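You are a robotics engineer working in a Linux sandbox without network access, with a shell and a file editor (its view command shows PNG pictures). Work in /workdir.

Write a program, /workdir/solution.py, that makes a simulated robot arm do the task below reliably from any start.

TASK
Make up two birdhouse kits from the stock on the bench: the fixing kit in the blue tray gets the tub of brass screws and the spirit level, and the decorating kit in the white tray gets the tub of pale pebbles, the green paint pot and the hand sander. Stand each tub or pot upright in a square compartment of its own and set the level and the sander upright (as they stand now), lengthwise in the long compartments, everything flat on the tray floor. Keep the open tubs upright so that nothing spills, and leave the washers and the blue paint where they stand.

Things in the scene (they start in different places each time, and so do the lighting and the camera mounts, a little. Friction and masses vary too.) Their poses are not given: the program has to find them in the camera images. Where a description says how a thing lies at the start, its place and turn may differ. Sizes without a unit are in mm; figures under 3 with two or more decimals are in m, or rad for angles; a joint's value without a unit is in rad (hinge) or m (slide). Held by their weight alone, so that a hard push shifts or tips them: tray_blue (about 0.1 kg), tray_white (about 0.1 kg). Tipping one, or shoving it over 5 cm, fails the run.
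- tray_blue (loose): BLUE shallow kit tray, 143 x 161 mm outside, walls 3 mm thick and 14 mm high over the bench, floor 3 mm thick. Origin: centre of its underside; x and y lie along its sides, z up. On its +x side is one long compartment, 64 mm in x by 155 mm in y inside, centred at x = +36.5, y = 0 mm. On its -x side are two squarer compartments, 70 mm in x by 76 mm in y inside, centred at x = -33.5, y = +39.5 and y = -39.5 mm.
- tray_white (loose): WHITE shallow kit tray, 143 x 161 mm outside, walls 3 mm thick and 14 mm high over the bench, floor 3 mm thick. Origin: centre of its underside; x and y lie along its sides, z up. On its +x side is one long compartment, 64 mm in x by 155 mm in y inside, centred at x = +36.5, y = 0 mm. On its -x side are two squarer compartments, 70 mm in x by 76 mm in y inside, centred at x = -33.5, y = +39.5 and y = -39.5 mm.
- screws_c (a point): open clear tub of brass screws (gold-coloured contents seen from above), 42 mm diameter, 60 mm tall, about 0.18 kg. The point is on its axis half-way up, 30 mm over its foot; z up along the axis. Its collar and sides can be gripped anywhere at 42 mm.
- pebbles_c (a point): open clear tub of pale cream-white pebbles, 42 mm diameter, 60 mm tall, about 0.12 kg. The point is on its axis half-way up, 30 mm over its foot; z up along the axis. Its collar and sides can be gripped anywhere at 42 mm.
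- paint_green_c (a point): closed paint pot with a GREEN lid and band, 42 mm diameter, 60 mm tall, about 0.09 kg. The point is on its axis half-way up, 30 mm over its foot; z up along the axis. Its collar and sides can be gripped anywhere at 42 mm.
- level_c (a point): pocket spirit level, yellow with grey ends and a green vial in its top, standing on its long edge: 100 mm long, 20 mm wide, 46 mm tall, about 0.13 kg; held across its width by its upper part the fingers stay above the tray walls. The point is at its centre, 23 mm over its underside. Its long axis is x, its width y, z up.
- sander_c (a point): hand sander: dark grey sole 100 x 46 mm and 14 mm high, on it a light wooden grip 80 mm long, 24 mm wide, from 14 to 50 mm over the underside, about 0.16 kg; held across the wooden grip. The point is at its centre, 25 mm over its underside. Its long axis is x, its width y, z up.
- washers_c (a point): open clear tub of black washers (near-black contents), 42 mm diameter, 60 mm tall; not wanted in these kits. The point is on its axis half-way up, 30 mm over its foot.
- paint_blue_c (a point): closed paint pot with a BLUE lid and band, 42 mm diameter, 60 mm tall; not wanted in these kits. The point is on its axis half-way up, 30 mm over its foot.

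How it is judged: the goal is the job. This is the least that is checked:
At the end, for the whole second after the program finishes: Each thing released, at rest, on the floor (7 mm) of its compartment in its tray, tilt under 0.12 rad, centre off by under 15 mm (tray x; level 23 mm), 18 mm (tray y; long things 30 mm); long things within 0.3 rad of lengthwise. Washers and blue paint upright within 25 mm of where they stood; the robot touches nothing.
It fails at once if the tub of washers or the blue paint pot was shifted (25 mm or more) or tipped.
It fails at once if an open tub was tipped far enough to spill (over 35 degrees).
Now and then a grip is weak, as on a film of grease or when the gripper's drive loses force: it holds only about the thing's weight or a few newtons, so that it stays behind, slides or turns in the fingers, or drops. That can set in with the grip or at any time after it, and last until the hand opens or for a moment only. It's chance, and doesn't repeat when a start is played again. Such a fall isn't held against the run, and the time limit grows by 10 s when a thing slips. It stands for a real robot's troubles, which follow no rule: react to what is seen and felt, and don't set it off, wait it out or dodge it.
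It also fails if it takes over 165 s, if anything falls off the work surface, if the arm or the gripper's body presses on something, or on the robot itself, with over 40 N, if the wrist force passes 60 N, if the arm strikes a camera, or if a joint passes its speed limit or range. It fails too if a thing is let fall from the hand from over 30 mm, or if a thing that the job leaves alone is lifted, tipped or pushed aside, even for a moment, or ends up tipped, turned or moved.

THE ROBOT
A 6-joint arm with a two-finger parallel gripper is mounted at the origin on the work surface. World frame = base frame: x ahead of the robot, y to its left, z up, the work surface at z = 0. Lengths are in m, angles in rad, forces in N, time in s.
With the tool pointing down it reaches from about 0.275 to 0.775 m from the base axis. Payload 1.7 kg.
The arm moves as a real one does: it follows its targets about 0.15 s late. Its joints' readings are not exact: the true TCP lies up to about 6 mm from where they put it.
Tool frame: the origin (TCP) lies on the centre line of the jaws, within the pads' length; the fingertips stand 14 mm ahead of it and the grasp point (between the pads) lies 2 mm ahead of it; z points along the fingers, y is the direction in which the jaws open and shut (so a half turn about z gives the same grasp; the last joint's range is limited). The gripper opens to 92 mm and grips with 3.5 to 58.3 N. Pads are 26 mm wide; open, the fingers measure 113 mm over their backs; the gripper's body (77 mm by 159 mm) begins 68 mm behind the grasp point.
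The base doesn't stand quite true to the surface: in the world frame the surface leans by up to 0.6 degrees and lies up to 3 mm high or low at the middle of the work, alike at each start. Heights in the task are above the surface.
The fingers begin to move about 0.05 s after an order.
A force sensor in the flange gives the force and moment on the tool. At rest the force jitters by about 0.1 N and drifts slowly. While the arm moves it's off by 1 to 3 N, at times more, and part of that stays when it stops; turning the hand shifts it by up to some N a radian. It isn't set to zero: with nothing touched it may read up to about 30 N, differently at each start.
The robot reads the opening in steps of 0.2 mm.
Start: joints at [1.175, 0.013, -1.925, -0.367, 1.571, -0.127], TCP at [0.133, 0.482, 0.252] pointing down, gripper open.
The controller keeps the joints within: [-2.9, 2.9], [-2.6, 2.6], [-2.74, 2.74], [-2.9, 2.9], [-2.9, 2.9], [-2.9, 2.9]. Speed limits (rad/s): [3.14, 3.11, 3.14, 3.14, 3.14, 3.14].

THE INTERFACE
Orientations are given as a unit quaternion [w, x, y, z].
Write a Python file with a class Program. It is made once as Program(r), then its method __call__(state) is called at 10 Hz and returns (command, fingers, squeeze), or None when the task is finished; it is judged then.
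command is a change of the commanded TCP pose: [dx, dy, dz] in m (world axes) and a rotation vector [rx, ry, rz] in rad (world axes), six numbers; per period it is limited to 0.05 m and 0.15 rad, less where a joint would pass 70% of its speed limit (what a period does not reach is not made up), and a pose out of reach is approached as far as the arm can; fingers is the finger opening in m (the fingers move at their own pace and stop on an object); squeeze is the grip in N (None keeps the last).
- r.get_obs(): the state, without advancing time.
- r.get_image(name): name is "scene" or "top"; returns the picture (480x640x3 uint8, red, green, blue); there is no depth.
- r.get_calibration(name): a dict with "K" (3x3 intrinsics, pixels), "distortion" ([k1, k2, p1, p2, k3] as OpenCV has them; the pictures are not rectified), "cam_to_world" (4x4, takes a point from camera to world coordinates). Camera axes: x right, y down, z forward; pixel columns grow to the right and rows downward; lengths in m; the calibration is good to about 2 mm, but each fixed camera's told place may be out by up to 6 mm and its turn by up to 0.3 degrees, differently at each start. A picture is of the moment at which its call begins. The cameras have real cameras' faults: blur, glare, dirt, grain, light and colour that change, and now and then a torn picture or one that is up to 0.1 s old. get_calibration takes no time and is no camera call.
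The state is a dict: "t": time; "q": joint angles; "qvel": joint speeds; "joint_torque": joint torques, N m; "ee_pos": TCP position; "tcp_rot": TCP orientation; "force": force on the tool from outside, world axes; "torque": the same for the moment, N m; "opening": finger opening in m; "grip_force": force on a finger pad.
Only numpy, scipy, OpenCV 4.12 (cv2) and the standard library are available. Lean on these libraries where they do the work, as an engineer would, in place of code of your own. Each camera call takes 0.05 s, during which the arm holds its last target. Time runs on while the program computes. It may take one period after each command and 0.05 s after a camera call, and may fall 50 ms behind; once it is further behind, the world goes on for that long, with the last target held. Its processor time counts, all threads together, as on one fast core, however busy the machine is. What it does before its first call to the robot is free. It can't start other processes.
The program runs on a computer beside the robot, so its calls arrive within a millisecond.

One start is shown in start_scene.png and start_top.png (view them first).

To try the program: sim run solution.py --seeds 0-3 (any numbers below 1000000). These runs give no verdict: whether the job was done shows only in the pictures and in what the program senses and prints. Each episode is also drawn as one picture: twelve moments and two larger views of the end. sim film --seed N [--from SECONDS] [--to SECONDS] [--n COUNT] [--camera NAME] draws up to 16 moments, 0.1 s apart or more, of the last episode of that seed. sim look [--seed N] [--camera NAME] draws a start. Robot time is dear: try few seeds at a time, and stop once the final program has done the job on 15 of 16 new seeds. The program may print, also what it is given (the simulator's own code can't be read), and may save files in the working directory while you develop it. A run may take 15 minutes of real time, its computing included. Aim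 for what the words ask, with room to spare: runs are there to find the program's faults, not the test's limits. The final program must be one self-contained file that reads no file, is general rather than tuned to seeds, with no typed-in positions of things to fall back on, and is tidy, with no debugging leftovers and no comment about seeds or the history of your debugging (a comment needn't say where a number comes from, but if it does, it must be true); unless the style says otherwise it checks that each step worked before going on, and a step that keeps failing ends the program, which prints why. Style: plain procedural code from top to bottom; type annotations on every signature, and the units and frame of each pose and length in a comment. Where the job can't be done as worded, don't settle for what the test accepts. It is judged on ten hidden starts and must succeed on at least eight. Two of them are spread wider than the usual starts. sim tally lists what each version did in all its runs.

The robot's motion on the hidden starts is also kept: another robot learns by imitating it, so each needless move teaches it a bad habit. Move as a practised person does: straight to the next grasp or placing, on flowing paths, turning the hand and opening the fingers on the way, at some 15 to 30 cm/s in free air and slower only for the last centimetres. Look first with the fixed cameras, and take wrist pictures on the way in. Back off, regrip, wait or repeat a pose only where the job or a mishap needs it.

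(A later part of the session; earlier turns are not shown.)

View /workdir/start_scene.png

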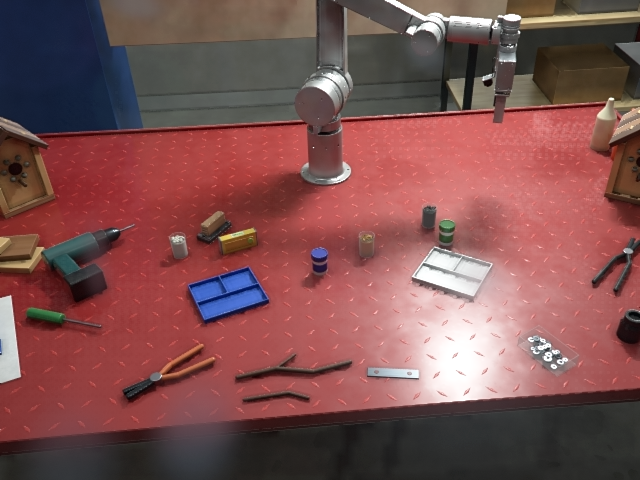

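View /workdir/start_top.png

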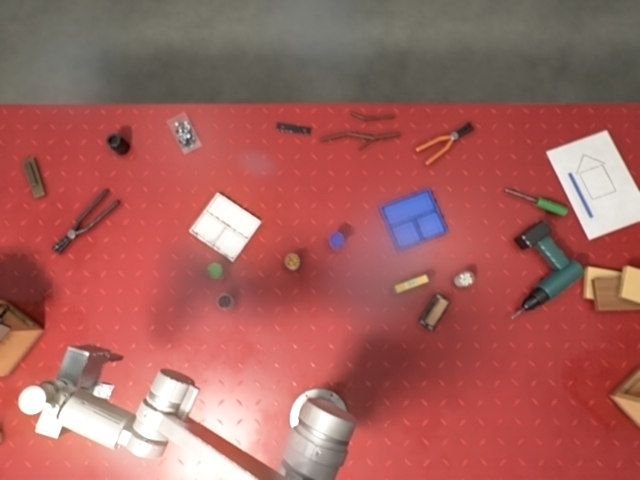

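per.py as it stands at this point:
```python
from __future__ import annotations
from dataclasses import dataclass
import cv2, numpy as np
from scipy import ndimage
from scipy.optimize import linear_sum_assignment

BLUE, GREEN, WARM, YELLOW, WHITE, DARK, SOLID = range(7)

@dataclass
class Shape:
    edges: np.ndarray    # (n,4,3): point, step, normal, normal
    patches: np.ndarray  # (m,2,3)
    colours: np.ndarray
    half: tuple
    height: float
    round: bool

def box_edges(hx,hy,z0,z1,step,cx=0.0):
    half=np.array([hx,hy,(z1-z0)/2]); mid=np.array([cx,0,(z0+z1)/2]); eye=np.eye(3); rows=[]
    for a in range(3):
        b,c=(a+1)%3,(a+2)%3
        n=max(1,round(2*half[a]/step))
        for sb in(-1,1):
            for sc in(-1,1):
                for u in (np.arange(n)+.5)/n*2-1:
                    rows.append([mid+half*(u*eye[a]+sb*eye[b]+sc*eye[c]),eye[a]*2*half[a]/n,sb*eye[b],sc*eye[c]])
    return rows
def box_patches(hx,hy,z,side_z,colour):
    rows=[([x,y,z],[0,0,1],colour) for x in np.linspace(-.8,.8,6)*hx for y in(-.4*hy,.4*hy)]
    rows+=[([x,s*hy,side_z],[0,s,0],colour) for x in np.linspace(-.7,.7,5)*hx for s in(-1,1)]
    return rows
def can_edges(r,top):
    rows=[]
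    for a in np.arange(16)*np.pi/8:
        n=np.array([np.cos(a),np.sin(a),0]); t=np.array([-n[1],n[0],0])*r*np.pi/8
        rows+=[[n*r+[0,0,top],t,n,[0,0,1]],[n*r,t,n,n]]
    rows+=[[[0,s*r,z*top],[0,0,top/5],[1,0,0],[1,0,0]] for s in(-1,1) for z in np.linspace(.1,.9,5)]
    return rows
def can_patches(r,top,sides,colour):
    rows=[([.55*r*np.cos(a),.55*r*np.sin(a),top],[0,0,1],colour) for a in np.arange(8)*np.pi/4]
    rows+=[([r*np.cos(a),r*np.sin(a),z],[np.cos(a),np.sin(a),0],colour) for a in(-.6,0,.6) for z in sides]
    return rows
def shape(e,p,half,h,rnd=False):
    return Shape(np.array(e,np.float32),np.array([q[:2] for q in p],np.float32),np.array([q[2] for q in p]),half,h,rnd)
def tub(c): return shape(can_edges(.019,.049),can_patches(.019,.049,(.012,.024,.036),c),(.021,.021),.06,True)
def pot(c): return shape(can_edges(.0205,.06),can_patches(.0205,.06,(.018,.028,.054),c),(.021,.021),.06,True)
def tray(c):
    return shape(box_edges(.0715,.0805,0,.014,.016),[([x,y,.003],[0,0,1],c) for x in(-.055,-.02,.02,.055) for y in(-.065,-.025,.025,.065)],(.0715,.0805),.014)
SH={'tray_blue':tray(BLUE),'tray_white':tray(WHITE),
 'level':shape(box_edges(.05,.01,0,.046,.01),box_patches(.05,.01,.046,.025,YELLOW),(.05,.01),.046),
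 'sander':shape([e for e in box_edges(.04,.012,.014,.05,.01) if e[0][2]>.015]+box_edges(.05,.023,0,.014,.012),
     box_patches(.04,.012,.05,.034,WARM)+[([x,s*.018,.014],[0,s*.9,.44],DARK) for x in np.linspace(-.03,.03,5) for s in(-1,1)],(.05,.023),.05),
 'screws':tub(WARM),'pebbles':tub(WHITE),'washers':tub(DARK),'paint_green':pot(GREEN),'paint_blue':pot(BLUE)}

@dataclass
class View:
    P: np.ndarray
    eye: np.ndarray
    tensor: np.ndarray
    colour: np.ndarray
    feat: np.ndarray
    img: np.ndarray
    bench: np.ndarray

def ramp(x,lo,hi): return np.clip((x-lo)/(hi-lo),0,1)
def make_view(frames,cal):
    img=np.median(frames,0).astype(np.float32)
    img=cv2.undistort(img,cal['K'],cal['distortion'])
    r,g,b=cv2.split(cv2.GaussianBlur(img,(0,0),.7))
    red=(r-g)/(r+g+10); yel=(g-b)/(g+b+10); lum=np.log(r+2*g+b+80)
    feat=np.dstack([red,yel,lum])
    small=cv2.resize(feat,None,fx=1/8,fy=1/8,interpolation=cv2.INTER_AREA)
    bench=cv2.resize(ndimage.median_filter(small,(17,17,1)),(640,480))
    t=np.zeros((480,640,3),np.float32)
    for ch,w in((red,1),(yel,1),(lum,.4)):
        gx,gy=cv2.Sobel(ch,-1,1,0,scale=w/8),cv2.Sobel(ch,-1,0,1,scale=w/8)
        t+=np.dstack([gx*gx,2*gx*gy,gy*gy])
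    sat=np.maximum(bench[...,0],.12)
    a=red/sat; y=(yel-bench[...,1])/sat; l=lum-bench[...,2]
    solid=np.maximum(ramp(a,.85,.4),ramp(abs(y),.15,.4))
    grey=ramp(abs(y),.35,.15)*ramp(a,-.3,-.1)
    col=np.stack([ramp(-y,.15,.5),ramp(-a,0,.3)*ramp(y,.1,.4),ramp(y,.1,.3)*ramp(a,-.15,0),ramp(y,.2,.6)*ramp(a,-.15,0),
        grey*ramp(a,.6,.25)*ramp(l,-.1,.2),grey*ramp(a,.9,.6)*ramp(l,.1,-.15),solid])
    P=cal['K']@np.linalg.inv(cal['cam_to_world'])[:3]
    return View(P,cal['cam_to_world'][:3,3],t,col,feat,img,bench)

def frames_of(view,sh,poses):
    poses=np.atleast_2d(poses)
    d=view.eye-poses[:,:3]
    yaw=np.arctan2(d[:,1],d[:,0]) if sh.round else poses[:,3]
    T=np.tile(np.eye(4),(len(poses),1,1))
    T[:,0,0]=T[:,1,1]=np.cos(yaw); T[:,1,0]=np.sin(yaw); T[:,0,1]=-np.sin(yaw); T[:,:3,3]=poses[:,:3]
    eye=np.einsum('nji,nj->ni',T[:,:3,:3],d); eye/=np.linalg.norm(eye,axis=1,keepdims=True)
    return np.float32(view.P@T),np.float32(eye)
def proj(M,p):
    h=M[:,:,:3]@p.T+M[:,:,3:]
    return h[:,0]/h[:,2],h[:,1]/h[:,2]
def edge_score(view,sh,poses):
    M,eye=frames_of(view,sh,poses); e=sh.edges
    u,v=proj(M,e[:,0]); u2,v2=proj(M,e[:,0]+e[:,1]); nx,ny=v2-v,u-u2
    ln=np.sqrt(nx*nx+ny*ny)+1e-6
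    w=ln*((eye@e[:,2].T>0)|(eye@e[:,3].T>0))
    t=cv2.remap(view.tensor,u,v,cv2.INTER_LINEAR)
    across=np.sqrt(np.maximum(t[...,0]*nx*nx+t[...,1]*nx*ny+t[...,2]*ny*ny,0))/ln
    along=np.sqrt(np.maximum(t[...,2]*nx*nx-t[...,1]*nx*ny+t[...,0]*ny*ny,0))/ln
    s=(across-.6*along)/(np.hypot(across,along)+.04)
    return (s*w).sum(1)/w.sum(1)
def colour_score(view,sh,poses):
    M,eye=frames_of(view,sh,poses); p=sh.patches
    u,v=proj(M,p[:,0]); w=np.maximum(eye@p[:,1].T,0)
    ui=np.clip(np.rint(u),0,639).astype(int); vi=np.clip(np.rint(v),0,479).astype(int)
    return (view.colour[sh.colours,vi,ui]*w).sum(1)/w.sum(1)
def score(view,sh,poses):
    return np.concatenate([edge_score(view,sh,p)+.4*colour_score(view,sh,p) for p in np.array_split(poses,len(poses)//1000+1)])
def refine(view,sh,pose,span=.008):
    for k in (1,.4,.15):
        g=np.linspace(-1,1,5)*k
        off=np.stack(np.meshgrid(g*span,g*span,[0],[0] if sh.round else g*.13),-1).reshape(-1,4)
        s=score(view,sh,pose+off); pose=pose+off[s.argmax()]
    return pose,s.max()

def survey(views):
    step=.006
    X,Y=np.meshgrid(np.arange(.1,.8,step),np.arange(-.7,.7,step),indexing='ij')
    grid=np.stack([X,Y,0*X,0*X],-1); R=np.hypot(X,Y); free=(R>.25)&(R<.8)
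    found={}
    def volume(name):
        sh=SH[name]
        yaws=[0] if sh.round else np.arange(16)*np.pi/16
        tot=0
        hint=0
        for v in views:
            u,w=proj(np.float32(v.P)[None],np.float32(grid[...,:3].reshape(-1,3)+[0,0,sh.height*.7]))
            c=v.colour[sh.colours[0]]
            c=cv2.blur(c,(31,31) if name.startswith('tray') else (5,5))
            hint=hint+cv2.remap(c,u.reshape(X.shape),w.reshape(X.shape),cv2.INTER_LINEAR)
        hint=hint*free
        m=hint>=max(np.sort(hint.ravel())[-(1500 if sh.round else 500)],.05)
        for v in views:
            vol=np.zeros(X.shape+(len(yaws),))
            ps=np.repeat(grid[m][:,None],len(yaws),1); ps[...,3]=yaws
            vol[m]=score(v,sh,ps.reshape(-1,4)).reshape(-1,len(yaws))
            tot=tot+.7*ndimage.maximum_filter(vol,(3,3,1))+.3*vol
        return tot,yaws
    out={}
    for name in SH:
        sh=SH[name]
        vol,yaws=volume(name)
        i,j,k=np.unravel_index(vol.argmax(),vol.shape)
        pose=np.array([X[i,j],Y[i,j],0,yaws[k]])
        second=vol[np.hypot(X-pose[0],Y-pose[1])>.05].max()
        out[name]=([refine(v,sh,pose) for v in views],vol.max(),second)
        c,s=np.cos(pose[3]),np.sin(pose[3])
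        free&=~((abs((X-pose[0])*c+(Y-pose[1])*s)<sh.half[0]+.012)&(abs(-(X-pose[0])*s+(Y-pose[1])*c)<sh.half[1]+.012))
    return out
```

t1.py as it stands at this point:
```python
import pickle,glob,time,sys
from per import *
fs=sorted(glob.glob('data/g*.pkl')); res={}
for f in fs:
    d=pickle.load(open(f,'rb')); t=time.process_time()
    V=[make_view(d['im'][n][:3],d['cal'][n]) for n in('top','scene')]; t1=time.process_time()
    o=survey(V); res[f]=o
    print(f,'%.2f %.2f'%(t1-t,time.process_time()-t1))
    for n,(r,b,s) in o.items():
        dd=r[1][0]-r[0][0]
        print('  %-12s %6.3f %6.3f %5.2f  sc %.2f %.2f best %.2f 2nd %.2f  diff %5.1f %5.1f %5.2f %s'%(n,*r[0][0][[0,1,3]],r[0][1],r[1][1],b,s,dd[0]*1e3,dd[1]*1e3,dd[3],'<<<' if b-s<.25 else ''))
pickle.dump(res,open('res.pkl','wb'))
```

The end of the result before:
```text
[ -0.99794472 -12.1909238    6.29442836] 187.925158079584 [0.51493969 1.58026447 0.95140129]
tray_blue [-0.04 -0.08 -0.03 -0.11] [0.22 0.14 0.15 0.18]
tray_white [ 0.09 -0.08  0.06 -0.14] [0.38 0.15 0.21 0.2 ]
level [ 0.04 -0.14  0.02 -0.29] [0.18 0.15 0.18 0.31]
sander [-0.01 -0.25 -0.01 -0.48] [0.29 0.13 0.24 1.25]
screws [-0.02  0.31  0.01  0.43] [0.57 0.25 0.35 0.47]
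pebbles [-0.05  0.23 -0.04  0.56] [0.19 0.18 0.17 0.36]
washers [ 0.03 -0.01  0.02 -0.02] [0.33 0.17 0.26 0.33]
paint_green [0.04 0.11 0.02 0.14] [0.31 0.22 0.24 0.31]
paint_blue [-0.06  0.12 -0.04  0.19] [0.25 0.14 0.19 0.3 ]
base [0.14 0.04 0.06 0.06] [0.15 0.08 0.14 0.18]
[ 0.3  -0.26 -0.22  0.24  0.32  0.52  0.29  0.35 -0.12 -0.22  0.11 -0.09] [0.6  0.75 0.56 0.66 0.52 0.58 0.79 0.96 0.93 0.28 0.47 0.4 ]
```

```bash
cd /workdir; cat > solution.py <<'E'
"""Make up two birdhouse kits: find the stock and the trays, then pick, place and check each thing.

Conventions: lengths in m, angles in rad, forces in N, time in s. A *pose* is the array
[x, y, z, yaw] in the world (= robot base) frame. For a thing, (x, y, z) is the centre of its
underside and yaw the heading of its x axis. For the hand, which always points down, (x, y, z)
is the TCP and yaw the heading of the tool's x axis; the jaws move at right angles to it.
"""
from collections.abc import Generator
from dataclasses import dataclass, field
from typing import Any

import cv2
import numpy as np
from scipy import ndimage
from scipy.optimize import least_squares
from scipy.spatial.transform import Rotation

Array = np.ndarray
Order = tuple[list[float], float, float]  # TCP pose change (m, rad; world), opening (m), squeeze (N)
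Steps = Generator[Order, None, Any]  # a piece of the job; yields one order per control period

# ---------------------------------------------------------------- the job and the cell

KITS = {"screws": "tray_blue", "level": "tray_blue",
        "pebbles": "tray_white", "paint_green": "tray_white", "sander": "tray_white"}
LONG_SLOTS = [(0.0365, 0.0)]  # compartment centres: m, tray frame
SQUARE_SLOTS = [(-0.0335, 0.0395), (-0.0335, -0.0395)]  # m, tray frame
LONG_ROOM, SQUARE_ROOM = (0.032, 0.0775), (0.035, 0.038)  # half inside sizes: m, tray frame
TRAY_FLOOR = 0.003  # m over the bench
BENCH_PLANE = (0.003, -0.008, 0.006)  # z = a + b x + c y: m, world
REACH = (0.26, 0.79)  # m from the base axis
CAMERAS = ("top", "scene")

PERIOD = 0.1  # s
FREE_SPEED, NEAR_SPEED, TOUCH_SPEED = 0.28, 0.07, 0.025  # m/s
ACCELERATION = 0.8  # m/s^2
TURN_SPEED = 1.3  # rad/s
WRIST_RANGE = 2.5  # rad that the hand's yaw may differ from its bearing from the base
FINGERTIP = 0.014  # m from the TCP down to the fingertips
FINGER = (0.026, 0.0105)  # width and thickness, m
SQUEEZE = 20.0  # N
TOUCH_FORCE = 4.0  # N of upward push that counts as contact
MAX_TRIES = 4  # per thing


class Failure(Exception):
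    """The job cannot go on; the message says why."""


def bench_height(xy: Array) -> Array:
    """Height of the bench (m, world) under points (..., 2+) (m, world)."""
    return BENCH_PLANE[0] + BENCH_PLANE[1] * xy[..., 0] + BENCH_PLANE[2] * xy[..., 1]


def turned(xy: Array, angle: float) -> Array:
    """Planar vectors (..., 2) (m) turned by an angle (rad)."""
    c, s = np.cos(angle), np.sin(angle)
    return np.asarray(xy) @ np.array([[c, s], [-s, c]])


def wrapped(angle: float, period: float) -> float:
    """The angle (rad) brought within half a period of zero."""
    return (angle + period / 2) % period - period / 2


# ---------------------------------------------------------------- what the things look like

BLUE, GREEN, TAN, YELLOW, WHITE, DARK = range(6)


@dataclass
class Shape:
    """A thing's model. All lengths in m, in its own frame (origin: centre of the underside)."""
    edges: Array  # (n, 4, 3): point, step along the edge, normals of the two faces that meet there
    patches: Array  # (m, 2, 3): point on a face, its normal
    colours: Array  # (m,) colour class of each patch
    half: tuple[float, float]  # half the footprint in x and y
    height: float
    is_round: bool  # a round thing's model is turned with its x axis to the camera
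    grip_width: float
    grip_height: float  # of the TCP over the underside


def make_shape(edges: list, patches: list, half: tuple[float, float], height: float, is_round: bool = False,
               grip_width: float = 0.0, grip_height: float = 0.0) -> Shape:
    """Pack edge rows and (point, normal, colour) rows; lengths in m, own frame."""
    return Shape(np.float32(edges), np.float32([p[:2] for p in patches]), np.array([p[2] for p in patches]),
                 half, height, is_round, grip_width, grip_height)


def box_edges(hx: float, hy: float, bottom: float, top: float, spacing: float) -> list:
    """Edge samples of a box with half sizes hx, hy between two heights (m, own frame)."""
    half, middle, axes = np.array([hx, hy, (top - bottom) / 2]), np.array([0, 0, (top + bottom) / 2]), np.eye(3)
    rows = []
    for a, b, c in ((0, 1, 2), (1, 2, 0), (2, 0, 1)):
        count = max(1, round(2 * half[a] / spacing))
        for sb, sc in ((1, 1), (1, -1), (-1, 1), (-1, -1)):
            for u in (np.arange(count) + 0.5) / count * 2 - 1:
                rows.append([middle + half * (u * axes[a] + sb * axes[b] + sc * axes[c]),
                             axes[a] * 2 * half[a] / count, sb * axes[b], sc * axes[c]])
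    return rows


def box_patches(hx: float, hy: float, top: float, side: float, colour: int) -> list:
    """Patches on a box's top and, at the height `side`, on its long faces (m, own frame)."""
    rows = [([x, y, top], [0, 0, 1], colour) for x in np.linspace(-0.8, 0.8, 6) * hx for y in (-0.4 * hy, 0.4 * hy)]
    return rows + [([x, s * hy, side], [0, s, 0], colour) for x in np.linspace(-0.7, 0.7, 5) * hx for s in (-1, 1)]


def rim_edges(radius: float, top: float, angles: Array) -> list:
    """Edge samples of a cylinder's two rims (m, own frame) at evenly spaced angles (rad)."""
    rows = []
    for a in angles:
        normal = np.array([np.cos(a), np.sin(a), 0])
        step = np.array([-normal[1], normal[0], 0]) * radius * (angles[1] - angles[0])
        rows += [[normal * radius + [0, 0, top], step, normal, [0, 0, 1]], [normal * radius, step, normal, normal]]
    return rows


def tub_shape(radius: float, top: float, bands: tuple[float, ...], colour: int) -> Shape:
    """A tub or pot whose visible body has this radius and top, coloured at the band heights (m, own frame)."""
    edges = rim_edges(radius, top, np.arange(16) * np.pi / 8)
    edges += [[[0, s * radius, z * top], [0, 0, top / 5], [1, 0, 0], [1, 0, 0]]
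              for s in (-1, 1) for z in np.linspace(0.1, 0.9, 5)]
    patches = [([*turned([0.55 * radius, 0], a), top], [0, 0, 1], colour) for a in np.arange(8) * np.pi / 4]
    patches += [([*turned([radius, 0], a), z], [*turned([1, 0], a), 0], colour) for a in (-0.6, 0, 0.6) for z in bands]
    return make_shape(edges, patches, (0.021, 0.021), 0.060, True, 0.042, 0.037)


def tray_shape(colour: int) -> Shape:
    """A tray without its dividers (m, own frame)."""
    floor = [([x, y, TRAY_FLOOR], [0, 0, 1], colour)
             for x in (-0.055, -0.02, 0.02, 0.055) for y in (-0.065, -0.025, 0.025, 0.065)]
    return make_shape(box_edges(0.0715, 0.0805, 0, 0.014, 0.016), floor, (0.0715, 0.0805), 0.014)


def sander_shape() -> Shape:
    """The wooden grip on the dark sole (m, own frame)."""
    grip = [e for e in box_edges(0.04, 0.012, 0.014, 0.05, 0.01) if e[0][2] > 0.015]
    sole = [([x, s * 0.018, 0.014], [0, s * 0.9, 0.44], DARK) for x in np.linspace(-0.03, 0.03, 5) for s in (-1, 1)]
    return make_shape(grip + box_edges(0.05, 0.023, 0, 0.014, 0.012), box_patches(0.04, 0.012, 0.05, 0.034, TAN) + sole,
                      (0.05, 0.023), 0.050, False, 0.024, 0.037)


# Listed from the most to the least distinctive, which is the order in which they are searched for.
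SHAPES = {
    "tray_blue": tray_shape(BLUE),
    "tray_white": tray_shape(WHITE),
    "paint_green": tub_shape(0.0202, 0.059, (0.018, 0.028, 0.054), GREEN),
    "paint_blue": tub_shape(0.0202, 0.059, (0.018, 0.028, 0.054), BLUE),
    "level": make_shape(box_edges(0.05, 0.01, 0, 0.046, 0.01), box_patches(0.05, 0.01, 0.046, 0.025, YELLOW),
                        (0.05, 0.01), 0.046, False, 0.020, 0.034),
    "sander": sander_shape(),
    "pebbles": tub_shape(0.019, 0.047, (0.012, 0.024, 0.036), WHITE),
    "screws": tub_shape(0.019, 0.047, (0.012, 0.024, 0.036), TAN),
    "washers": tub_shape(0.019, 0.047, (0.012, 0.024, 0.036), DARK),
}
# The near half of the robot's foot flange, a landmark that marks the world origin in both cameras.
FLANGE = make_shape(rim_edges(0.080, 0.007, np.linspace(-1.6, 1.6, 25)), [], (0.08, 0.08), 0.007, True)


# ---------------------------------------------------------------- pictures

@dataclass
class View:
    """One camera's rectified picture, reduced to the maps that the models are matched against."""
    projection: Array  # 3x4, world (m) to pixels
    eye: Array  # camera centre: m, world
    gradient: Array  # (h, w, 3) colour structure tensor: xx, 2xy, yy
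    colours: Array  # (classes, h, w) membership, 0 to 1


def ramp(x: Array, zero: float, one: float) -> Array:
    """Rises linearly from 0 at `zero` to 1 at `one`."""
    return np.clip((x - zero) / (one - zero), 0, 1)


def colour_channels(image: Array) -> tuple[Array, Array, Array]:
    """Redness, yellowness (both nearly blind to shadows) and log brightness of an RGB picture."""
    r, g, b = cv2.split(np.float32(image))
    return (r - g) / (r + g + 10), (g - b) / (g + b + 10), cv2.log(r + 2 * g + b + 80)


def make_view(frames: list[Array], calibration: dict, projection: Array) -> View:
    """Reduce three frames to a View; their median drops grain and a torn frame."""
    a, b, c = frames
    median = np.maximum(np.minimum(a, b), np.minimum(np.maximum(a, b), c))
    image = cv2.undistort(median, calibration["K"], calibration["distortion"])
    red, yellow, bright = colour_channels(cv2.GaussianBlur(np.float32(image), (0, 0), 0.7))
    gradient = np.zeros(image.shape, np.float32)
    for channel, weight in ((red, 1.0), (yellow, 1.0), (bright, 0.4)):
        gx, gy = cv2.Sobel(channel, -1, 1, 0, scale=weight / 8), cv2.Sobel(channel, -1, 0, 1, scale=weight / 8)
        gradient += cv2.merge([gx * gx, 2 * gx * gy, gy * gy])

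    # Colours are judged against the red bench nearby, which takes out exposure, tint and glare.
    bench = cv2.medianBlur(cv2.resize(image, None, fx=1 / 8, fy=1 / 8, interpolation=cv2.INTER_AREA), 17)
    bench_red, bench_yellow, bench_bright = colour_channels(cv2.resize(bench, red.shape[::-1]))
    scale = np.maximum(bench_red, 0.12)
    red, yellow, bright = red / scale, (yellow - bench_yellow) / scale, bright - bench_bright
    grey, warm = ramp(abs(yellow), 0.35, 0.15) * ramp(red, -0.3, -0.1), ramp(red, -0.15, 0)
    colours = np.stack([ramp(yellow, -0.15, -0.5),
                        ramp(red, 0, -0.3) * ramp(yellow, 0.1, 0.4),
                        warm * ramp(yellow, 0.1, 0.3),
                        warm * ramp(yellow, 0.2, 0.6),
                        grey * ramp(red, 0.6, 0.25) * ramp(bright, -0.1, 0.2),
                        grey * ramp(red, 0.9, 0.6) * ramp(bright, 0.1, -0.15)])
    return View(projection, np.linalg.solve(projection[:, :3], -projection[:, 3]), gradient, colours)


def project(matrix: Array, points: Array) -> tuple[Array, Array]:
    """Pixel columns and rows of points (n, 3) (m) under one or many 3x4 projections from their frame."""
    h = np.float32(matrix[..., :3] @ points.T + matrix[..., 3:])
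    return h[..., 0, :] / h[..., 2, :], h[..., 1, :] / h[..., 2, :]


def model_cameras(view: View, shape: Shape, poses: Array) -> tuple[Array, Array]:
    """For poses (n, 4) (world): projections from the thing's frame, and unit directions to the camera in it."""
    to_eye = view.eye - poses[:, :3]
    yaw = np.arctan2(to_eye[:, 1], to_eye[:, 0]) if shape.is_round else poses[:, 3]
    frames = np.tile(np.eye(4), (len(poses), 1, 1))
    frames[:, :3, :3] = Rotation.from_rotvec(np.outer(yaw, [0, 0, 1])).as_matrix()
    frames[:, :3, 3] = poses[:, :3]
    to_eye = np.einsum("nji,nj->ni", frames[:, :3, :3], to_eye / np.linalg.norm(to_eye, axis=1, keepdims=True))
    return np.float32(view.projection @ frames), np.float32(to_eye)


def match(view: View, shape: Shape, poses: Array) -> Array:
    """How well edges and colours agree with the model at poses (n, 4) (world): about 0.9 if well, 0 if not."""
    matrices, to_eye = model_cameras(view, shape, poses)
    point, step, normal_a, normal_b = shape.edges.transpose(1, 0, 2)
    u, v = project(matrices, point)
    next_u, next_v = project(matrices, point + step)
    du, dv = next_u - u, next_v - v
    length = np.sqrt(du * du + dv * dv) + 1e-6
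    xx, xy, yy = cv2.split(cv2.remap(view.gradient, u, v, cv2.INTER_LINEAR))
    across = np.sqrt(np.maximum(xx * dv * dv - xy * du * dv + yy * du * du, 0)) / length
    along = np.sqrt(np.maximum(xx * du * du + xy * du * dv + yy * dv * dv, 0)) / length
    seen = length * ((to_eye @ normal_a.T > 0) | (to_eye @ normal_b.T > 0))
    score = np.average((across - 0.6 * along) / (np.sqrt(xx + yy) + 0.04), axis=1, weights=seen)
    if len(shape.patches):
        u, v = project(matrices, shape.patches[:, 0])
        rows, columns = view.colours.shape[1:]
        fits = view.colours[shape.colours, np.int32(v + 0.5).clip(0, rows - 1), np.int32(u + 0.5).clip(0, columns - 1)]
        score += 0.4 * np.average(fits, axis=1, weights=np.maximum(to_eye @ shape.patches[:, 1].T, 0))
    return score


def refine(views: list[View], shape: Shape, pose: Array, span: float) -> tuple[Array, float]:
    """The best pose (world) within about `span` (m) and 0.15 rad of a pose, and its mean match."""
    for shift, turn, count in ((span, 0.13, 2 * round(span / 0.004) + 1), (0.003, 0.05, 5), (0.001, 0.016, 5)):
        shifts, turns = np.linspace(-shift, shift, count), [0] if shape.is_round else np.linspace(-turn, turn, 5)
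        poses = pose + np.stack(np.meshgrid(shifts, shifts, [0], turns), axis=-1).reshape(-1, 4)
        scores = np.mean([match(view, shape, poses) for view in views], axis=0)
        pose = poses[scores.argmax()]
    return pose, float(scores.max())


# ---------------------------------------------------------------- finding things

def distance_to(name: str, pose: Array, points: Array) -> Array:
    """Level distance (m; 0 inside) from points (..., 2) (m, world) to the footprint of a thing at a pose."""
    shape = SHAPES[name]
    local = turned(points - pose[:2], -pose[3])
    if shape.is_round:
        return np.maximum(np.linalg.norm(local, axis=-1) - shape.half[0], 0)
    return np.linalg.norm(np.maximum(abs(local) - shape.half, 0), axis=-1)


def search(views: list[View], name: str, taken: dict[str, Array], slack: float) -> Array:
    """Rough pose (world) of a thing anywhere in reach but on the taken ones; views may differ by `slack` (m)."""
    shape, cell = SHAPES[name], 0.006
    xy = np.stack(np.meshgrid(np.arange(0.05, 0.8, cell), np.arange(-0.75, 0.75, cell), indexing="ij"), axis=-1)
    spots = np.dstack([xy, bench_height(xy)])
    radius = np.linalg.norm(xy, axis=-1)
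    free = (radius > REACH[0]) & (radius < REACH[1])
    for other, pose in taken.items():
        free &= distance_to(other, pose, xy) > min(shape.half) / 2

    # The model is only tried where its main colour shows.
    hint = np.zeros(free.shape)
    for view in views:
        u, v = project(view.projection, spots.reshape(-1, 3) + [0, 0, 0.7 * shape.height])
        colour = cv2.blur(view.colours[shape.colours[0]], (41, 41) if name in KITS.values() else (5, 5))
        hint += free * cv2.remap(colour, u.reshape(free.shape), v.reshape(free.shape), cv2.INTER_LINEAR)
    likely = hint > np.sort(hint, axis=None)[-1500 if shape.is_round else -600]

    yaws = np.zeros(1) if shape.is_round else np.arange(16) * np.pi / 16
    total = np.zeros((*free.shape, len(yaws)))
    window = 2 * round(slack / cell) + 1
    for view in views if likely.any() else []:
        scores = np.zeros_like(total)
        for k, yaw in enumerate(yaws):
            scores[likely, k] = match(view, shape, np.insert(spots[likely], 3, yaw, axis=1))
        total += 0.3 * scores + 0.7 * ndimage.maximum_filter(scores, (window, window, 1))
    i, j, k = np.unravel_index(total.argmax(), total.shape)
    return np.append(spots[i, j], yaws[k])


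def align_cameras(views: list[View], told: list[Array], poses: dict[str, Array], span: float) -> None:
    """Bundle adjustment: correct the told projections so that both views agree on the things and the flange.

    Each view may show a thing up to `span` (m) from its pose (world). Updates the views and the poses.
    """
    lifts = np.array([0.6 * SHAPES[name].height for name in poses])  # m over the bench, of the points compared
    pixels, weights = [], []
    for view in views:
        fits = [refine([view], SHAPES[name], pose, span) for name, pose in poses.items()]
        fits.append(refine([view], FLANGE, np.zeros(4), 0.028))
        points = np.array([pose[:3] for pose, _ in fits]) + np.outer(np.append(lifts, 0), [0, 0, 1])
        pixels.append(np.array(project(view.projection, points)))
        weights.append(ramp(np.array([score for _, score in fits]), 0.3, 0.55) / 0.4)  # 1/pixel

    def corrected(projection: Array, error: Array) -> Array:
        """The projection of a camera turned and shifted by `error`, in units of its likely errors."""
        eye = np.linalg.solve(projection[:, :3], -projection[:, 3])
        turn = Rotation.from_rotvec(0.0025 * error[:3]).as_matrix()
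        return projection[:, :3] @ turn @ np.column_stack([np.eye(3), 0.003 * error[3:] - eye])

    def residuals(x: Array) -> Array:
        """x: six errors per camera, then each thing's x and y (m, world)."""
        xy = x[12:].reshape(-1, 2)
        points = np.vstack([np.column_stack([xy, bench_height(xy) + lifts]), np.zeros(3)])
        misses = [(np.array(project(corrected(told[k], x[6 * k:6 * k + 6]), points)) - pixels[k]) * weights[k]
                  for k in range(2)]
        return np.concatenate([np.ravel(misses), x[:12], (x[12:] - start[12:]) / 0.05])

    start = np.concatenate([np.zeros(12)] + [pose[:2] for pose in poses.values()])
    best = least_squares(residuals, start, loss="soft_l1", x_scale="jac", ftol=1e-4).x
    for k, view in enumerate(views):
        view.projection = corrected(told[k], best[6 * k:6 * k + 6])
    for pose, xy in zip(poses.values(), best[12:].reshape(-1, 2)):
        pose[:3] = *xy, bench_height(xy)


def tray_yaw(views: list[View], pose: Array) -> float:
    """Settle a tray's half turn (rad, world) by the short divider, which lies on its -x side."""
    divider = [[[x, y, z], [0.006, 0, 0], [0, 0, 1], [0, 0, 1]]
               for x in np.linspace(-0.058, -0.012, 8) for y in (-0.004, 0, 0.004) for z in (0.005, 0.014)]
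    shape = make_shape(divider, [], (0.035, 0.0015), 0.014)
    yaw = wrapped(pose[3], np.pi)
    options = np.array([[*pose[:3], yaw], [*pose[:3], yaw + np.pi]])
    facing_out, facing_in = sum(match(view, shape, options) for view in views)
    # If glare hides the divider from both cameras, the long compartment is taken to be the far one.
    return yaw + np.pi if facing_in > facing_out + 0.03 else yaw


def survey(views: list[View]) -> dict[str, Array]:
    """Poses (world) of all things, with the views' projections corrected on the way."""
    told = [view.projection for view in views]
    poses: dict[str, Array] = {}
    for name in ("tray_blue", "tray_white"):
        poses[name] = search(views, name, poses, 0.018)
    align_cameras(views, told, poses, 0.024)
    for name in list(SHAPES)[2:]:
        poses[name] = search(views, name, poses, 0.006)
    align_cameras(views, told, poses, 0.008)
    for name, shape in SHAPES.items():
        poses[name], score = refine(views, shape, poses[name], 0.004)
        if score < 0.4:
            raise Failure(f"cannot find {name} (match {score:.2f})")
    for name in ("tray_blue", "tray_white"):
        poses[name][3] = tray_yaw(views, poses[name])
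    return poses


# ---------------------------------------------------------------- the robot

@dataclass
class Cell:
    """Everything the procedures below know about the robot and the bench."""
    robot: Any
    state: dict = field(default_factory=dict)  # the latest readings
    target: Array = field(default_factory=lambda: np.zeros(4))  # commanded hand pose, world
    opening: float = 0.092  # commanded, m
    projections: dict[str, Array] = field(default_factory=dict)  # per camera: world (m) to pixels
    poses: dict[str, Array] = field(default_factory=dict)  # per thing, world
    slots: dict[str, Array] = field(default_factory=dict)  # per thing put down: its compartment's pose, world


def look(cell: Cell) -> list[View]:
    """Fresh views from both cameras."""
    frames = [[cell.robot.get_image(name) for name in CAMERAS] for _ in range(3)]
    return [make_view([pair[k] for pair in frames], cell.robot.get_calibration(name), cell.projections[name])
            for k, name in enumerate(CAMERAS)]


def hand_rotation(state: dict) -> Rotation:
    """Measured orientation of the tool in the world."""
    return Rotation.from_quat(state["tcp_rot"], scalar_first=True)


def order(cell: Cell, pose: Array) -> Order:
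    """The order that takes the commanded hand pose to `pose` (world)."""
    change = pose - cell.target
    cell.target = pose.copy()
    return [*change[:3], 0.0, 0.0, change[3]], cell.opening, SQUEEZE


def rounded(corners: list[Array]) -> Array:
    """Closely spaced points (n, 3) along a polyline (m, world) whose corners are rounded off."""
    def cut(corner: Array, towards: Array) -> Array:
        """Where the curve round a corner joins a leg; upright legs stay straight for longer."""
        leg = towards - corner
        length = np.linalg.norm(leg) + 1e-9
        return corner + leg / length * (min(ARC, length) if np.hypot(*leg[:2]) < 1e-3 else min(0.09, length / 2))

    u = np.linspace(0, 1, 20)[:, None]
    points = [corners[0]]
    for before, corner, after in zip(corners, corners[1:], corners[2:]):
        points.extend((1 - u) ** 2 * cut(corner, before) + 2 * u * (1 - u) * corner + u ** 2 * cut(corner, after))
    points = np.array(points + [corners[-1]])
    along = np.append(0, np.cumsum(np.linalg.norm(np.diff(points, axis=0), axis=1)))
    even = np.linspace(0, along[-1], max(3, int(along[-1] / 0.002)))
    return np.column_stack([np.interp(even, along, axis) for axis in points.T])


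ARC = 0.025  # m of height that the curve from an upright leg into a level one takes


def trajectory(start: Array, goal: Array, clear: float, slow: float, end_speed: float) -> Array:
    """Hand poses (n, 4) (world), one per period, from start to goal in one arch.

    The TCP moves sideways and turns only above the height `clear` (m, world). It takes the last
    `slow` (m) gently and arrives at `end_speed` (m/s).
    """
    corners = [start[:3], np.append(goal[:2], clear + ARC), goal[:3]]
    chord = np.linspace(start[:3], corners[1], 21)[1:-1]
    nearest = chord[np.hypot(chord[:, 0], chord[:, 1]).argmin()]
    if np.hypot(*nearest[:2]) < min(0.31, np.hypot(*start[:2]), np.hypot(*goal[:2])):  # keep away from the base
        corners.insert(1, np.append(nearest[:2] * 0.33 / np.hypot(*nearest[:2]), nearest[2]))
    if start[2] < clear:
        corners.insert(1, np.append(start[:2], clear + ARC))
    points = rounded(corners)
    step = np.linalg.norm(np.diff(points, axis=0), axis=1).mean() + 1e-9

    share = np.cumsum(points[:, 2] >= clear - 0.002)
    share = (share - share[0]) / max(share[-1] - share[0], 1)
    yaw = start[3] + (goal[3] - start[3]) * (0.6 * share + 0.4 * share ** 2 * (3 - 2 * share))

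    bend = np.linalg.norm(np.gradient(np.gradient(points, step, axis=0), step, axis=0), axis=1)
    speed = np.minimum(FREE_SPEED, np.sqrt(2 * ACCELERATION / (bend + 1e-6)))
    speed = np.minimum(speed, TURN_SPEED / (abs(np.gradient(yaw, step)) + 1e-6))
    left = step * np.arange(len(points))[::-1]
    speed = np.where(left < slow, np.minimum(speed, end_speed + (NEAR_SPEED - end_speed) * left / slow), speed)
    speed[0] = 0.02
    for indices, back in ((range(1, len(speed)), -1), (range(len(speed) - 2, -1, -1), 1)):
        for i in indices:
            speed[i] = min(speed[i], np.sqrt(speed[i + back] ** 2 + 2 * ACCELERATION * step))
    times = np.append(0, np.cumsum(2 * step / (speed[1:] + speed[:-1])))
    ticks = np.linspace(0, times[-1], int(np.ceil(times[-1] / PERIOD)) + 1)[1:]
    return np.column_stack([np.interp(ticks, times, axis) for axis in (*points.T, yaw)])


# ---------------------------------------------------------------- planning

def finger_room(cell: Cell, name: str, xy: Array, yaw: float, opening: float) -> float:
    """Gap (m) from the fingers, at xy (m, world), yaw (rad) and opening (m), to the things other than `name`."""
    outline = [(x, side * (opening / 2 + y)) for x in np.linspace(-0.5, 0.5, 3) * FINGER[0]
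               for y in (0, FINGER[1]) for side in (-1, 1)]
    points = xy + turned(outline, yaw)
    return min(distance_to(other, pose, points).min() for other, pose in cell.poses.items()
               if other != name and other not in KITS.values())


def choose_hand(cell: Cell, name: str, pose: Array, margins: tuple[float, ...]) -> tuple[float, float, float]:
    """Hand yaw (rad, world), opening (m) and least finger gap (m) round a thing at a pose (world).

    Each finger stands off the thing by one of the margins (m). Room comes first, then the smaller turn.
    """
    shape, now = SHAPES[name], cell.target[3]
    yaws = now + np.linspace(-1.6, 1.6, 21) if shape.is_round else pose[3] + np.pi * np.arange(-3, 4)
    options = []
    for yaw in yaws[abs(yaws - np.arctan2(pose[1], pose[0])) < WRIST_RANGE]:
        for margin in margins:
            opening = shape.grip_width + 2 * margin
            room = min(finger_room(cell, name, pose[:2], yaw, opening), margin if len(margins) > 1 else 0.018)
            options.append((room - 0.002 * abs(yaw - now), yaw, opening, room))
    return max(options)[1:]


def tallest_on_the_way(cell: Cell, name: str, start: Array, goal: Array, width: float) -> float:
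    """Top (m, world) of the tallest thing but `name` within `width` (m) of the line between two poses."""
    line = np.linspace(start[:2], goal[:2], 60)
    tops = [pose[2] + SHAPES[other].height for other, pose in cell.poses.items()
            if other != name and distance_to(other, pose, line).min() < width]
    return max(tops + [bench_height(start), bench_height(goal)])


def choose_slot(cell: Cell, name: str) -> Array:
    """Pose (world) for a thing on the floor of the nearest free compartment of its kind."""
    tray, is_round = cell.poses[KITS[name]], SHAPES[name].is_round
    spots = tray[:2] + turned(SQUARE_SLOTS if is_round else LONG_SLOTS, tray[3])
    free = [xy for xy in spots
            if all(np.linalg.norm(xy - slot[:2]) > 0.03 for other, slot in cell.slots.items() if other != name)]
    xy = min(free, key=lambda spot: np.linalg.norm(spot - cell.poses[name][:2]))
    return np.array([*xy, bench_height(xy) + TRAY_FLOOR, tray[3] + np.pi / 2])


GRASP_MARGINS = (0.009, 0.012, 0.015, 0.018)  # m between an open finger and the thing to be gripped


def choose_next(cell: Cell, names: list[str]) -> str:
    """The nearest thing, but a hemmed-in one rather after its neighbours."""
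    def cost(name: str) -> float:
        """Roughly the m of travel that starting with this thing is worth."""
        room = choose_hand(cell, name, cell.poses[name], GRASP_MARGINS)[2]
        return np.linalg.norm(cell.poses[name][:2] - cell.target[:2]) + 100 * max(0.014 - room, 0)
    return min(names, key=cost)


# ---------------------------------------------------------------- picking and placing

def holds(cell: Cell, name: str) -> bool:
    """Whether the fingers stand at the thing's width."""
    return abs(cell.state["opening"] - SHAPES[name].grip_width) < 0.005


def pick(cell: Cell, name: str) -> Steps:
    """Reach for a thing and grip it; returns whether it is held."""
    shape, pose = SHAPES[name], cell.poses[name]
    yaw, opening, _ = choose_hand(cell, name, pose, GRASP_MARGINS)
    goal = np.array([*pose[:2], pose[2] + shape.grip_height, yaw])
    clear = pose[2] + 0.060 + FINGERTIP + 0.010
    for step in trajectory(cell.target, goal, clear, 0.012, 0.03):
        if step[2] > clear + 0.005:
            cell.opening = opening
        yield order(cell, step)
    yield order(cell, goal)
    cell.opening = 0.0
    for _ in range(15):
        yield order(cell, goal)
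        if cell.state["grip_force"] > 0.7 * SQUEEZE:
            break
    return holds(cell, name)


def place(cell: Cell, name: str) -> Steps:
    """Carry the held thing to its compartment and stand it on the floor; returns whether that worked."""
    shape, slot = SHAPES[name], choose_slot(cell, name)
    yaw, opening, _ = choose_hand(cell, name, slot, (0.008,))
    goal = np.array([*slot[:2], slot[2] + shape.grip_height + 0.002, yaw])
    top = tallest_on_the_way(cell, name, cell.target, goal, np.hypot(*shape.half) + 0.03)
    clear = max(top + 0.008, cell.poses[name][2] + 0.035) + shape.grip_height
    path = trajectory(cell.target, goal, clear, 0.02, TOUCH_SPEED)
    path = np.vstack([path, goal - np.outer(np.arange(1, 8), [0, 0, TOUCH_SPEED * PERIOD, 0])])
    forces = []
    for step in path:
        yield order(cell, step)
        if not holds(cell, name):
            print("lost", name)
            break
        forces.append(cell.state["force"][2])
        if cell.state["ee_pos"][2] < goal[2] + 0.02 and np.hypot(*(step - goal)[:2]) < 0.001:
            if forces[-1] - np.median(forces[-6:-1]) > TOUCH_FORCE:
                break
    cell.opening = opening
    rest = np.array([*cell.target[:2], cell.state["ee_pos"][2], cell.target[3]])
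    for _ in range(10):
        yield order(cell, rest)
        if cell.state["opening"] > opening - 0.008:
            break
    cell.poses[name], cell.slots[name] = slot.copy(), slot
    return True


def make_kits(cell: Cell) -> Steps:
    """The whole job."""
    for name in CAMERAS:
        calibration = cell.robot.get_calibration(name)
        cell.projections[name] = calibration["K"] @ np.linalg.inv(calibration["cam_to_world"])[:3]
    views = look(cell)
    cell.poses = survey(views)
    cell.projections = {name: view.projection for name, view in zip(CAMERAS, views)}
    heading = hand_rotation(cell.state).apply([1, 0, 0])
    cell.target = np.append(cell.state["ee_pos"], np.arctan2(heading[1], heading[0]))

    todo = list(KITS)
    while todo:
        name = choose_next(cell, todo)
        todo.remove(name)
        if (yield from pick(cell, name)):
            yield from place(cell, name)
    away = cell.target + [-0.2, 0, 0.12, 0]
    for step in trajectory(cell.target, away, 0.12, 0.01, 0.03):
        yield order(cell, step)


class Program:
    """Runs make_kits one control period at a time."""

    def __init__(self, r: Any) -> None:
        self.cell = Cell(r)
        self.steps = make_kits(self.cell)

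    def __call__(self, state: dict) -> Order | None:
        self.cell.state = state
        try:
            return next(self.steps, None)
        except Failure as failure:
            print(f"Stopped: {failure}")
            return None
E
sed -i 's/h = np.float32(matrix\[..., :3\] @ points.T + matrix\[..., 3:\])/h = matrix[..., :3] @ points.T + matrix[..., 3:]/; s/u, v = project(view.projection, spots.reshape(-1, 3) + \[0, 0, 0.7 \* shape.height\])/u, v = np.float32(project(view.projection, spots.reshape(-1, 3) + [0, 0, 0.7 * shape.height]))/' solution.py
cat > t5.py <<'E'
import pickle,glob,time,sys
from solution import *
import solution as S
np.set_printoptions(precision=2,suppress=True,linewidth=170)
tiles=[]
fs=sorted(glob.glob('data/g*.pkl'))[int(sys.argv[1]):int(sys.argv[2])]
for f in fs:
    d=pickle.load(open(f,'rb')); t=time.process_time()
    V=[make_view(d['im'][n][:3],d['cal'][n],d['cal'][n]['K']@np.linalg.inv(d['cal'][n]['cam_to_world'])[:3]) for n in CAMERAS]; t1=time.process_time()
    try: P=survey(V)
    except Failure as e: print(f,e); continue
    t2=time.process_time()
    c=Cell(None); c.poses=P
    print(f[5:9],'%.2f %.2f'%(t1-t,t2-t1),np.array([min(match(v,SHAPES[n],P[n][None])[0] for v in V) for n in P]),'yaw',np.array([P[n][3] for n in list(P)[:2]]),'room',np.array([choose_hand(c,n,P[n],GRASP_MARGINS)[2]*1e3 for n in KITS]).round())
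    cal=d['cal']['top']; im=cv2.resize(cv2.undistort(d['im']['top'][0],cal['K'],cal['distortion'])[...,::-1],None,fx=1.5,fy=1.5)
    for n,p in P.items():
        sh=SHAPES[n]; q=np.array([[1,1],[1,-1],[-1,-1],[-1,1]])*sh.half
        if n.startswith('tray'): q=np.vstack([q,q[:1],[[.07,0],[0,0]]])
        else: q=np.vstack([q,q[:1]])
        u=np.array(project(V[0].projection,np.c_[p[:2]+turned(q,p[3]),[p[2]+sh.height*.8]*len(q)])).T*1.5+.25
        cv2.polylines(im,[np.int32(u*16)],False,(0,255,255),1,cv2.LINE_AA,4); cv2.putText(im,n.split('_')[-1][:3],np.int32(u.max(0)+[-20,12]),0,.45,(0,0,0),1)
    tiles.append(im[200:520,170:800])
while len(tiles)%3: tiles.append(tiles[0]*0)
cv2.imwrite('pics/det.png',np.vstack([np.hstack(tiles[i:i+3]) for i in range(0,len(tiles),3)]))
E
OMP_NUM_THREADS=1 python3 t5.py 0 16
```

View /workdir/pics/det.png

```text
g000 0.30 1.18 [0.99 0.9  0.9  0.91 0.87 0.78 0.88 0.62 0.78] yaw [ 0.54 -0.11] room [18. 18. 18. 18. 18.]
g001 0.24 1.02 [0.9  1.07 0.92 0.88 0.76 0.57 0.92 0.76 0.77] yaw [-0.57  0.28] room [18. 18. 18. 18. 18.]
g002 0.09 0.87 [1.04 1.01 0.92 0.92 0.75 0.6  0.73 0.86 0.81] yaw [-0.49 -0.53] room [18. 18. 18. 18. 18.]
g003 0.09 0.90 [1.03 1.   0.94 0.96 0.8  0.6  0.94 0.82 0.78] yaw [ 0.1 -0.4] room [18. 18. 18. 18. 18.]
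g004 0.11 0.86 [0.99 0.97 0.81 0.95 0.73 0.63 0.82 0.85 0.75] yaw [-0.24 -0.54] room [18. 18. 18. 18. 18.]
g005 0.08 0.99 [1.03 0.98 0.72 0.93 0.78 0.79 0.61 0.77 0.82] yaw [-0.5  -0.38] room [18. 18. 18. 18. 18.]
g006 0.15 0.96 [0.72 0.89 0.78 0.89 0.86 0.68 0.63 0.66 0.81] yaw [-0.15 -0.2 ] room [18. 18. 18. 18. 18.]
g007 0.13 0.97 [1.01 1.03 0.81 0.95 0.89 0.67 0.87 0.84 0.86] yaw [ 0.34 -0.15] room [18. 18. 18. 18. 18.]
g008 0.09 0.89 [0.97 0.92 0.78 0.9  0.77 0.6  0.9  0.82 0.74] yaw [0.34 0.5 ] room [18. 18. 18. 18. 18.]
g009 0.09 1.00 [1.02 1.   0.89 0.96 0.84 0.85 0.92 0.83 0.72] yaw [-0.33  0.38] room [18. 18. 18. 18. 18.]
g010 0.15 1.12 [1.03 1.09 0.89 0.95 0.89 0.86 0.93 0.74 0.8 ] yaw [-0.42  0.41] room [18. 18. 18. 18. 18.]
g011 0.12 0.97 [0.9  0.94 0.88 0.78 0.75 0.48 0.8  0.72 0.74] yaw [-0.56 -0.42] room [18. 18. 18. 18. 18.]
g012 0.13 1.53 [1.03 1.02 0.89 0.86 0.82 0.66 0.79 0.78 0.82] yaw [-0.38 -0.46] room [18. 18. 18. 18. 18.]
g013 0.14 1.66 [1.   0.97 0.85 0.84 0.79 0.58 0.83 0.81 0.82] yaw [-0.29 -0.6 ] room [18. 17. 18. 18. 18.]
g014 0.12 1.65 [0.76 0.99 0.88 0.9  0.81 0.66 0.87 0.84 0.67] yaw [0.42 0.26] room [18. 18. 18. 18. 18.]
g015 0.10 1.00 [1.01 0.99 0.8  0.81 0.82 0.81 0.8  0.86 0.7 ] yaw [-0.54 -0.18] room [18. 18. 18. 18. 18.]
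```

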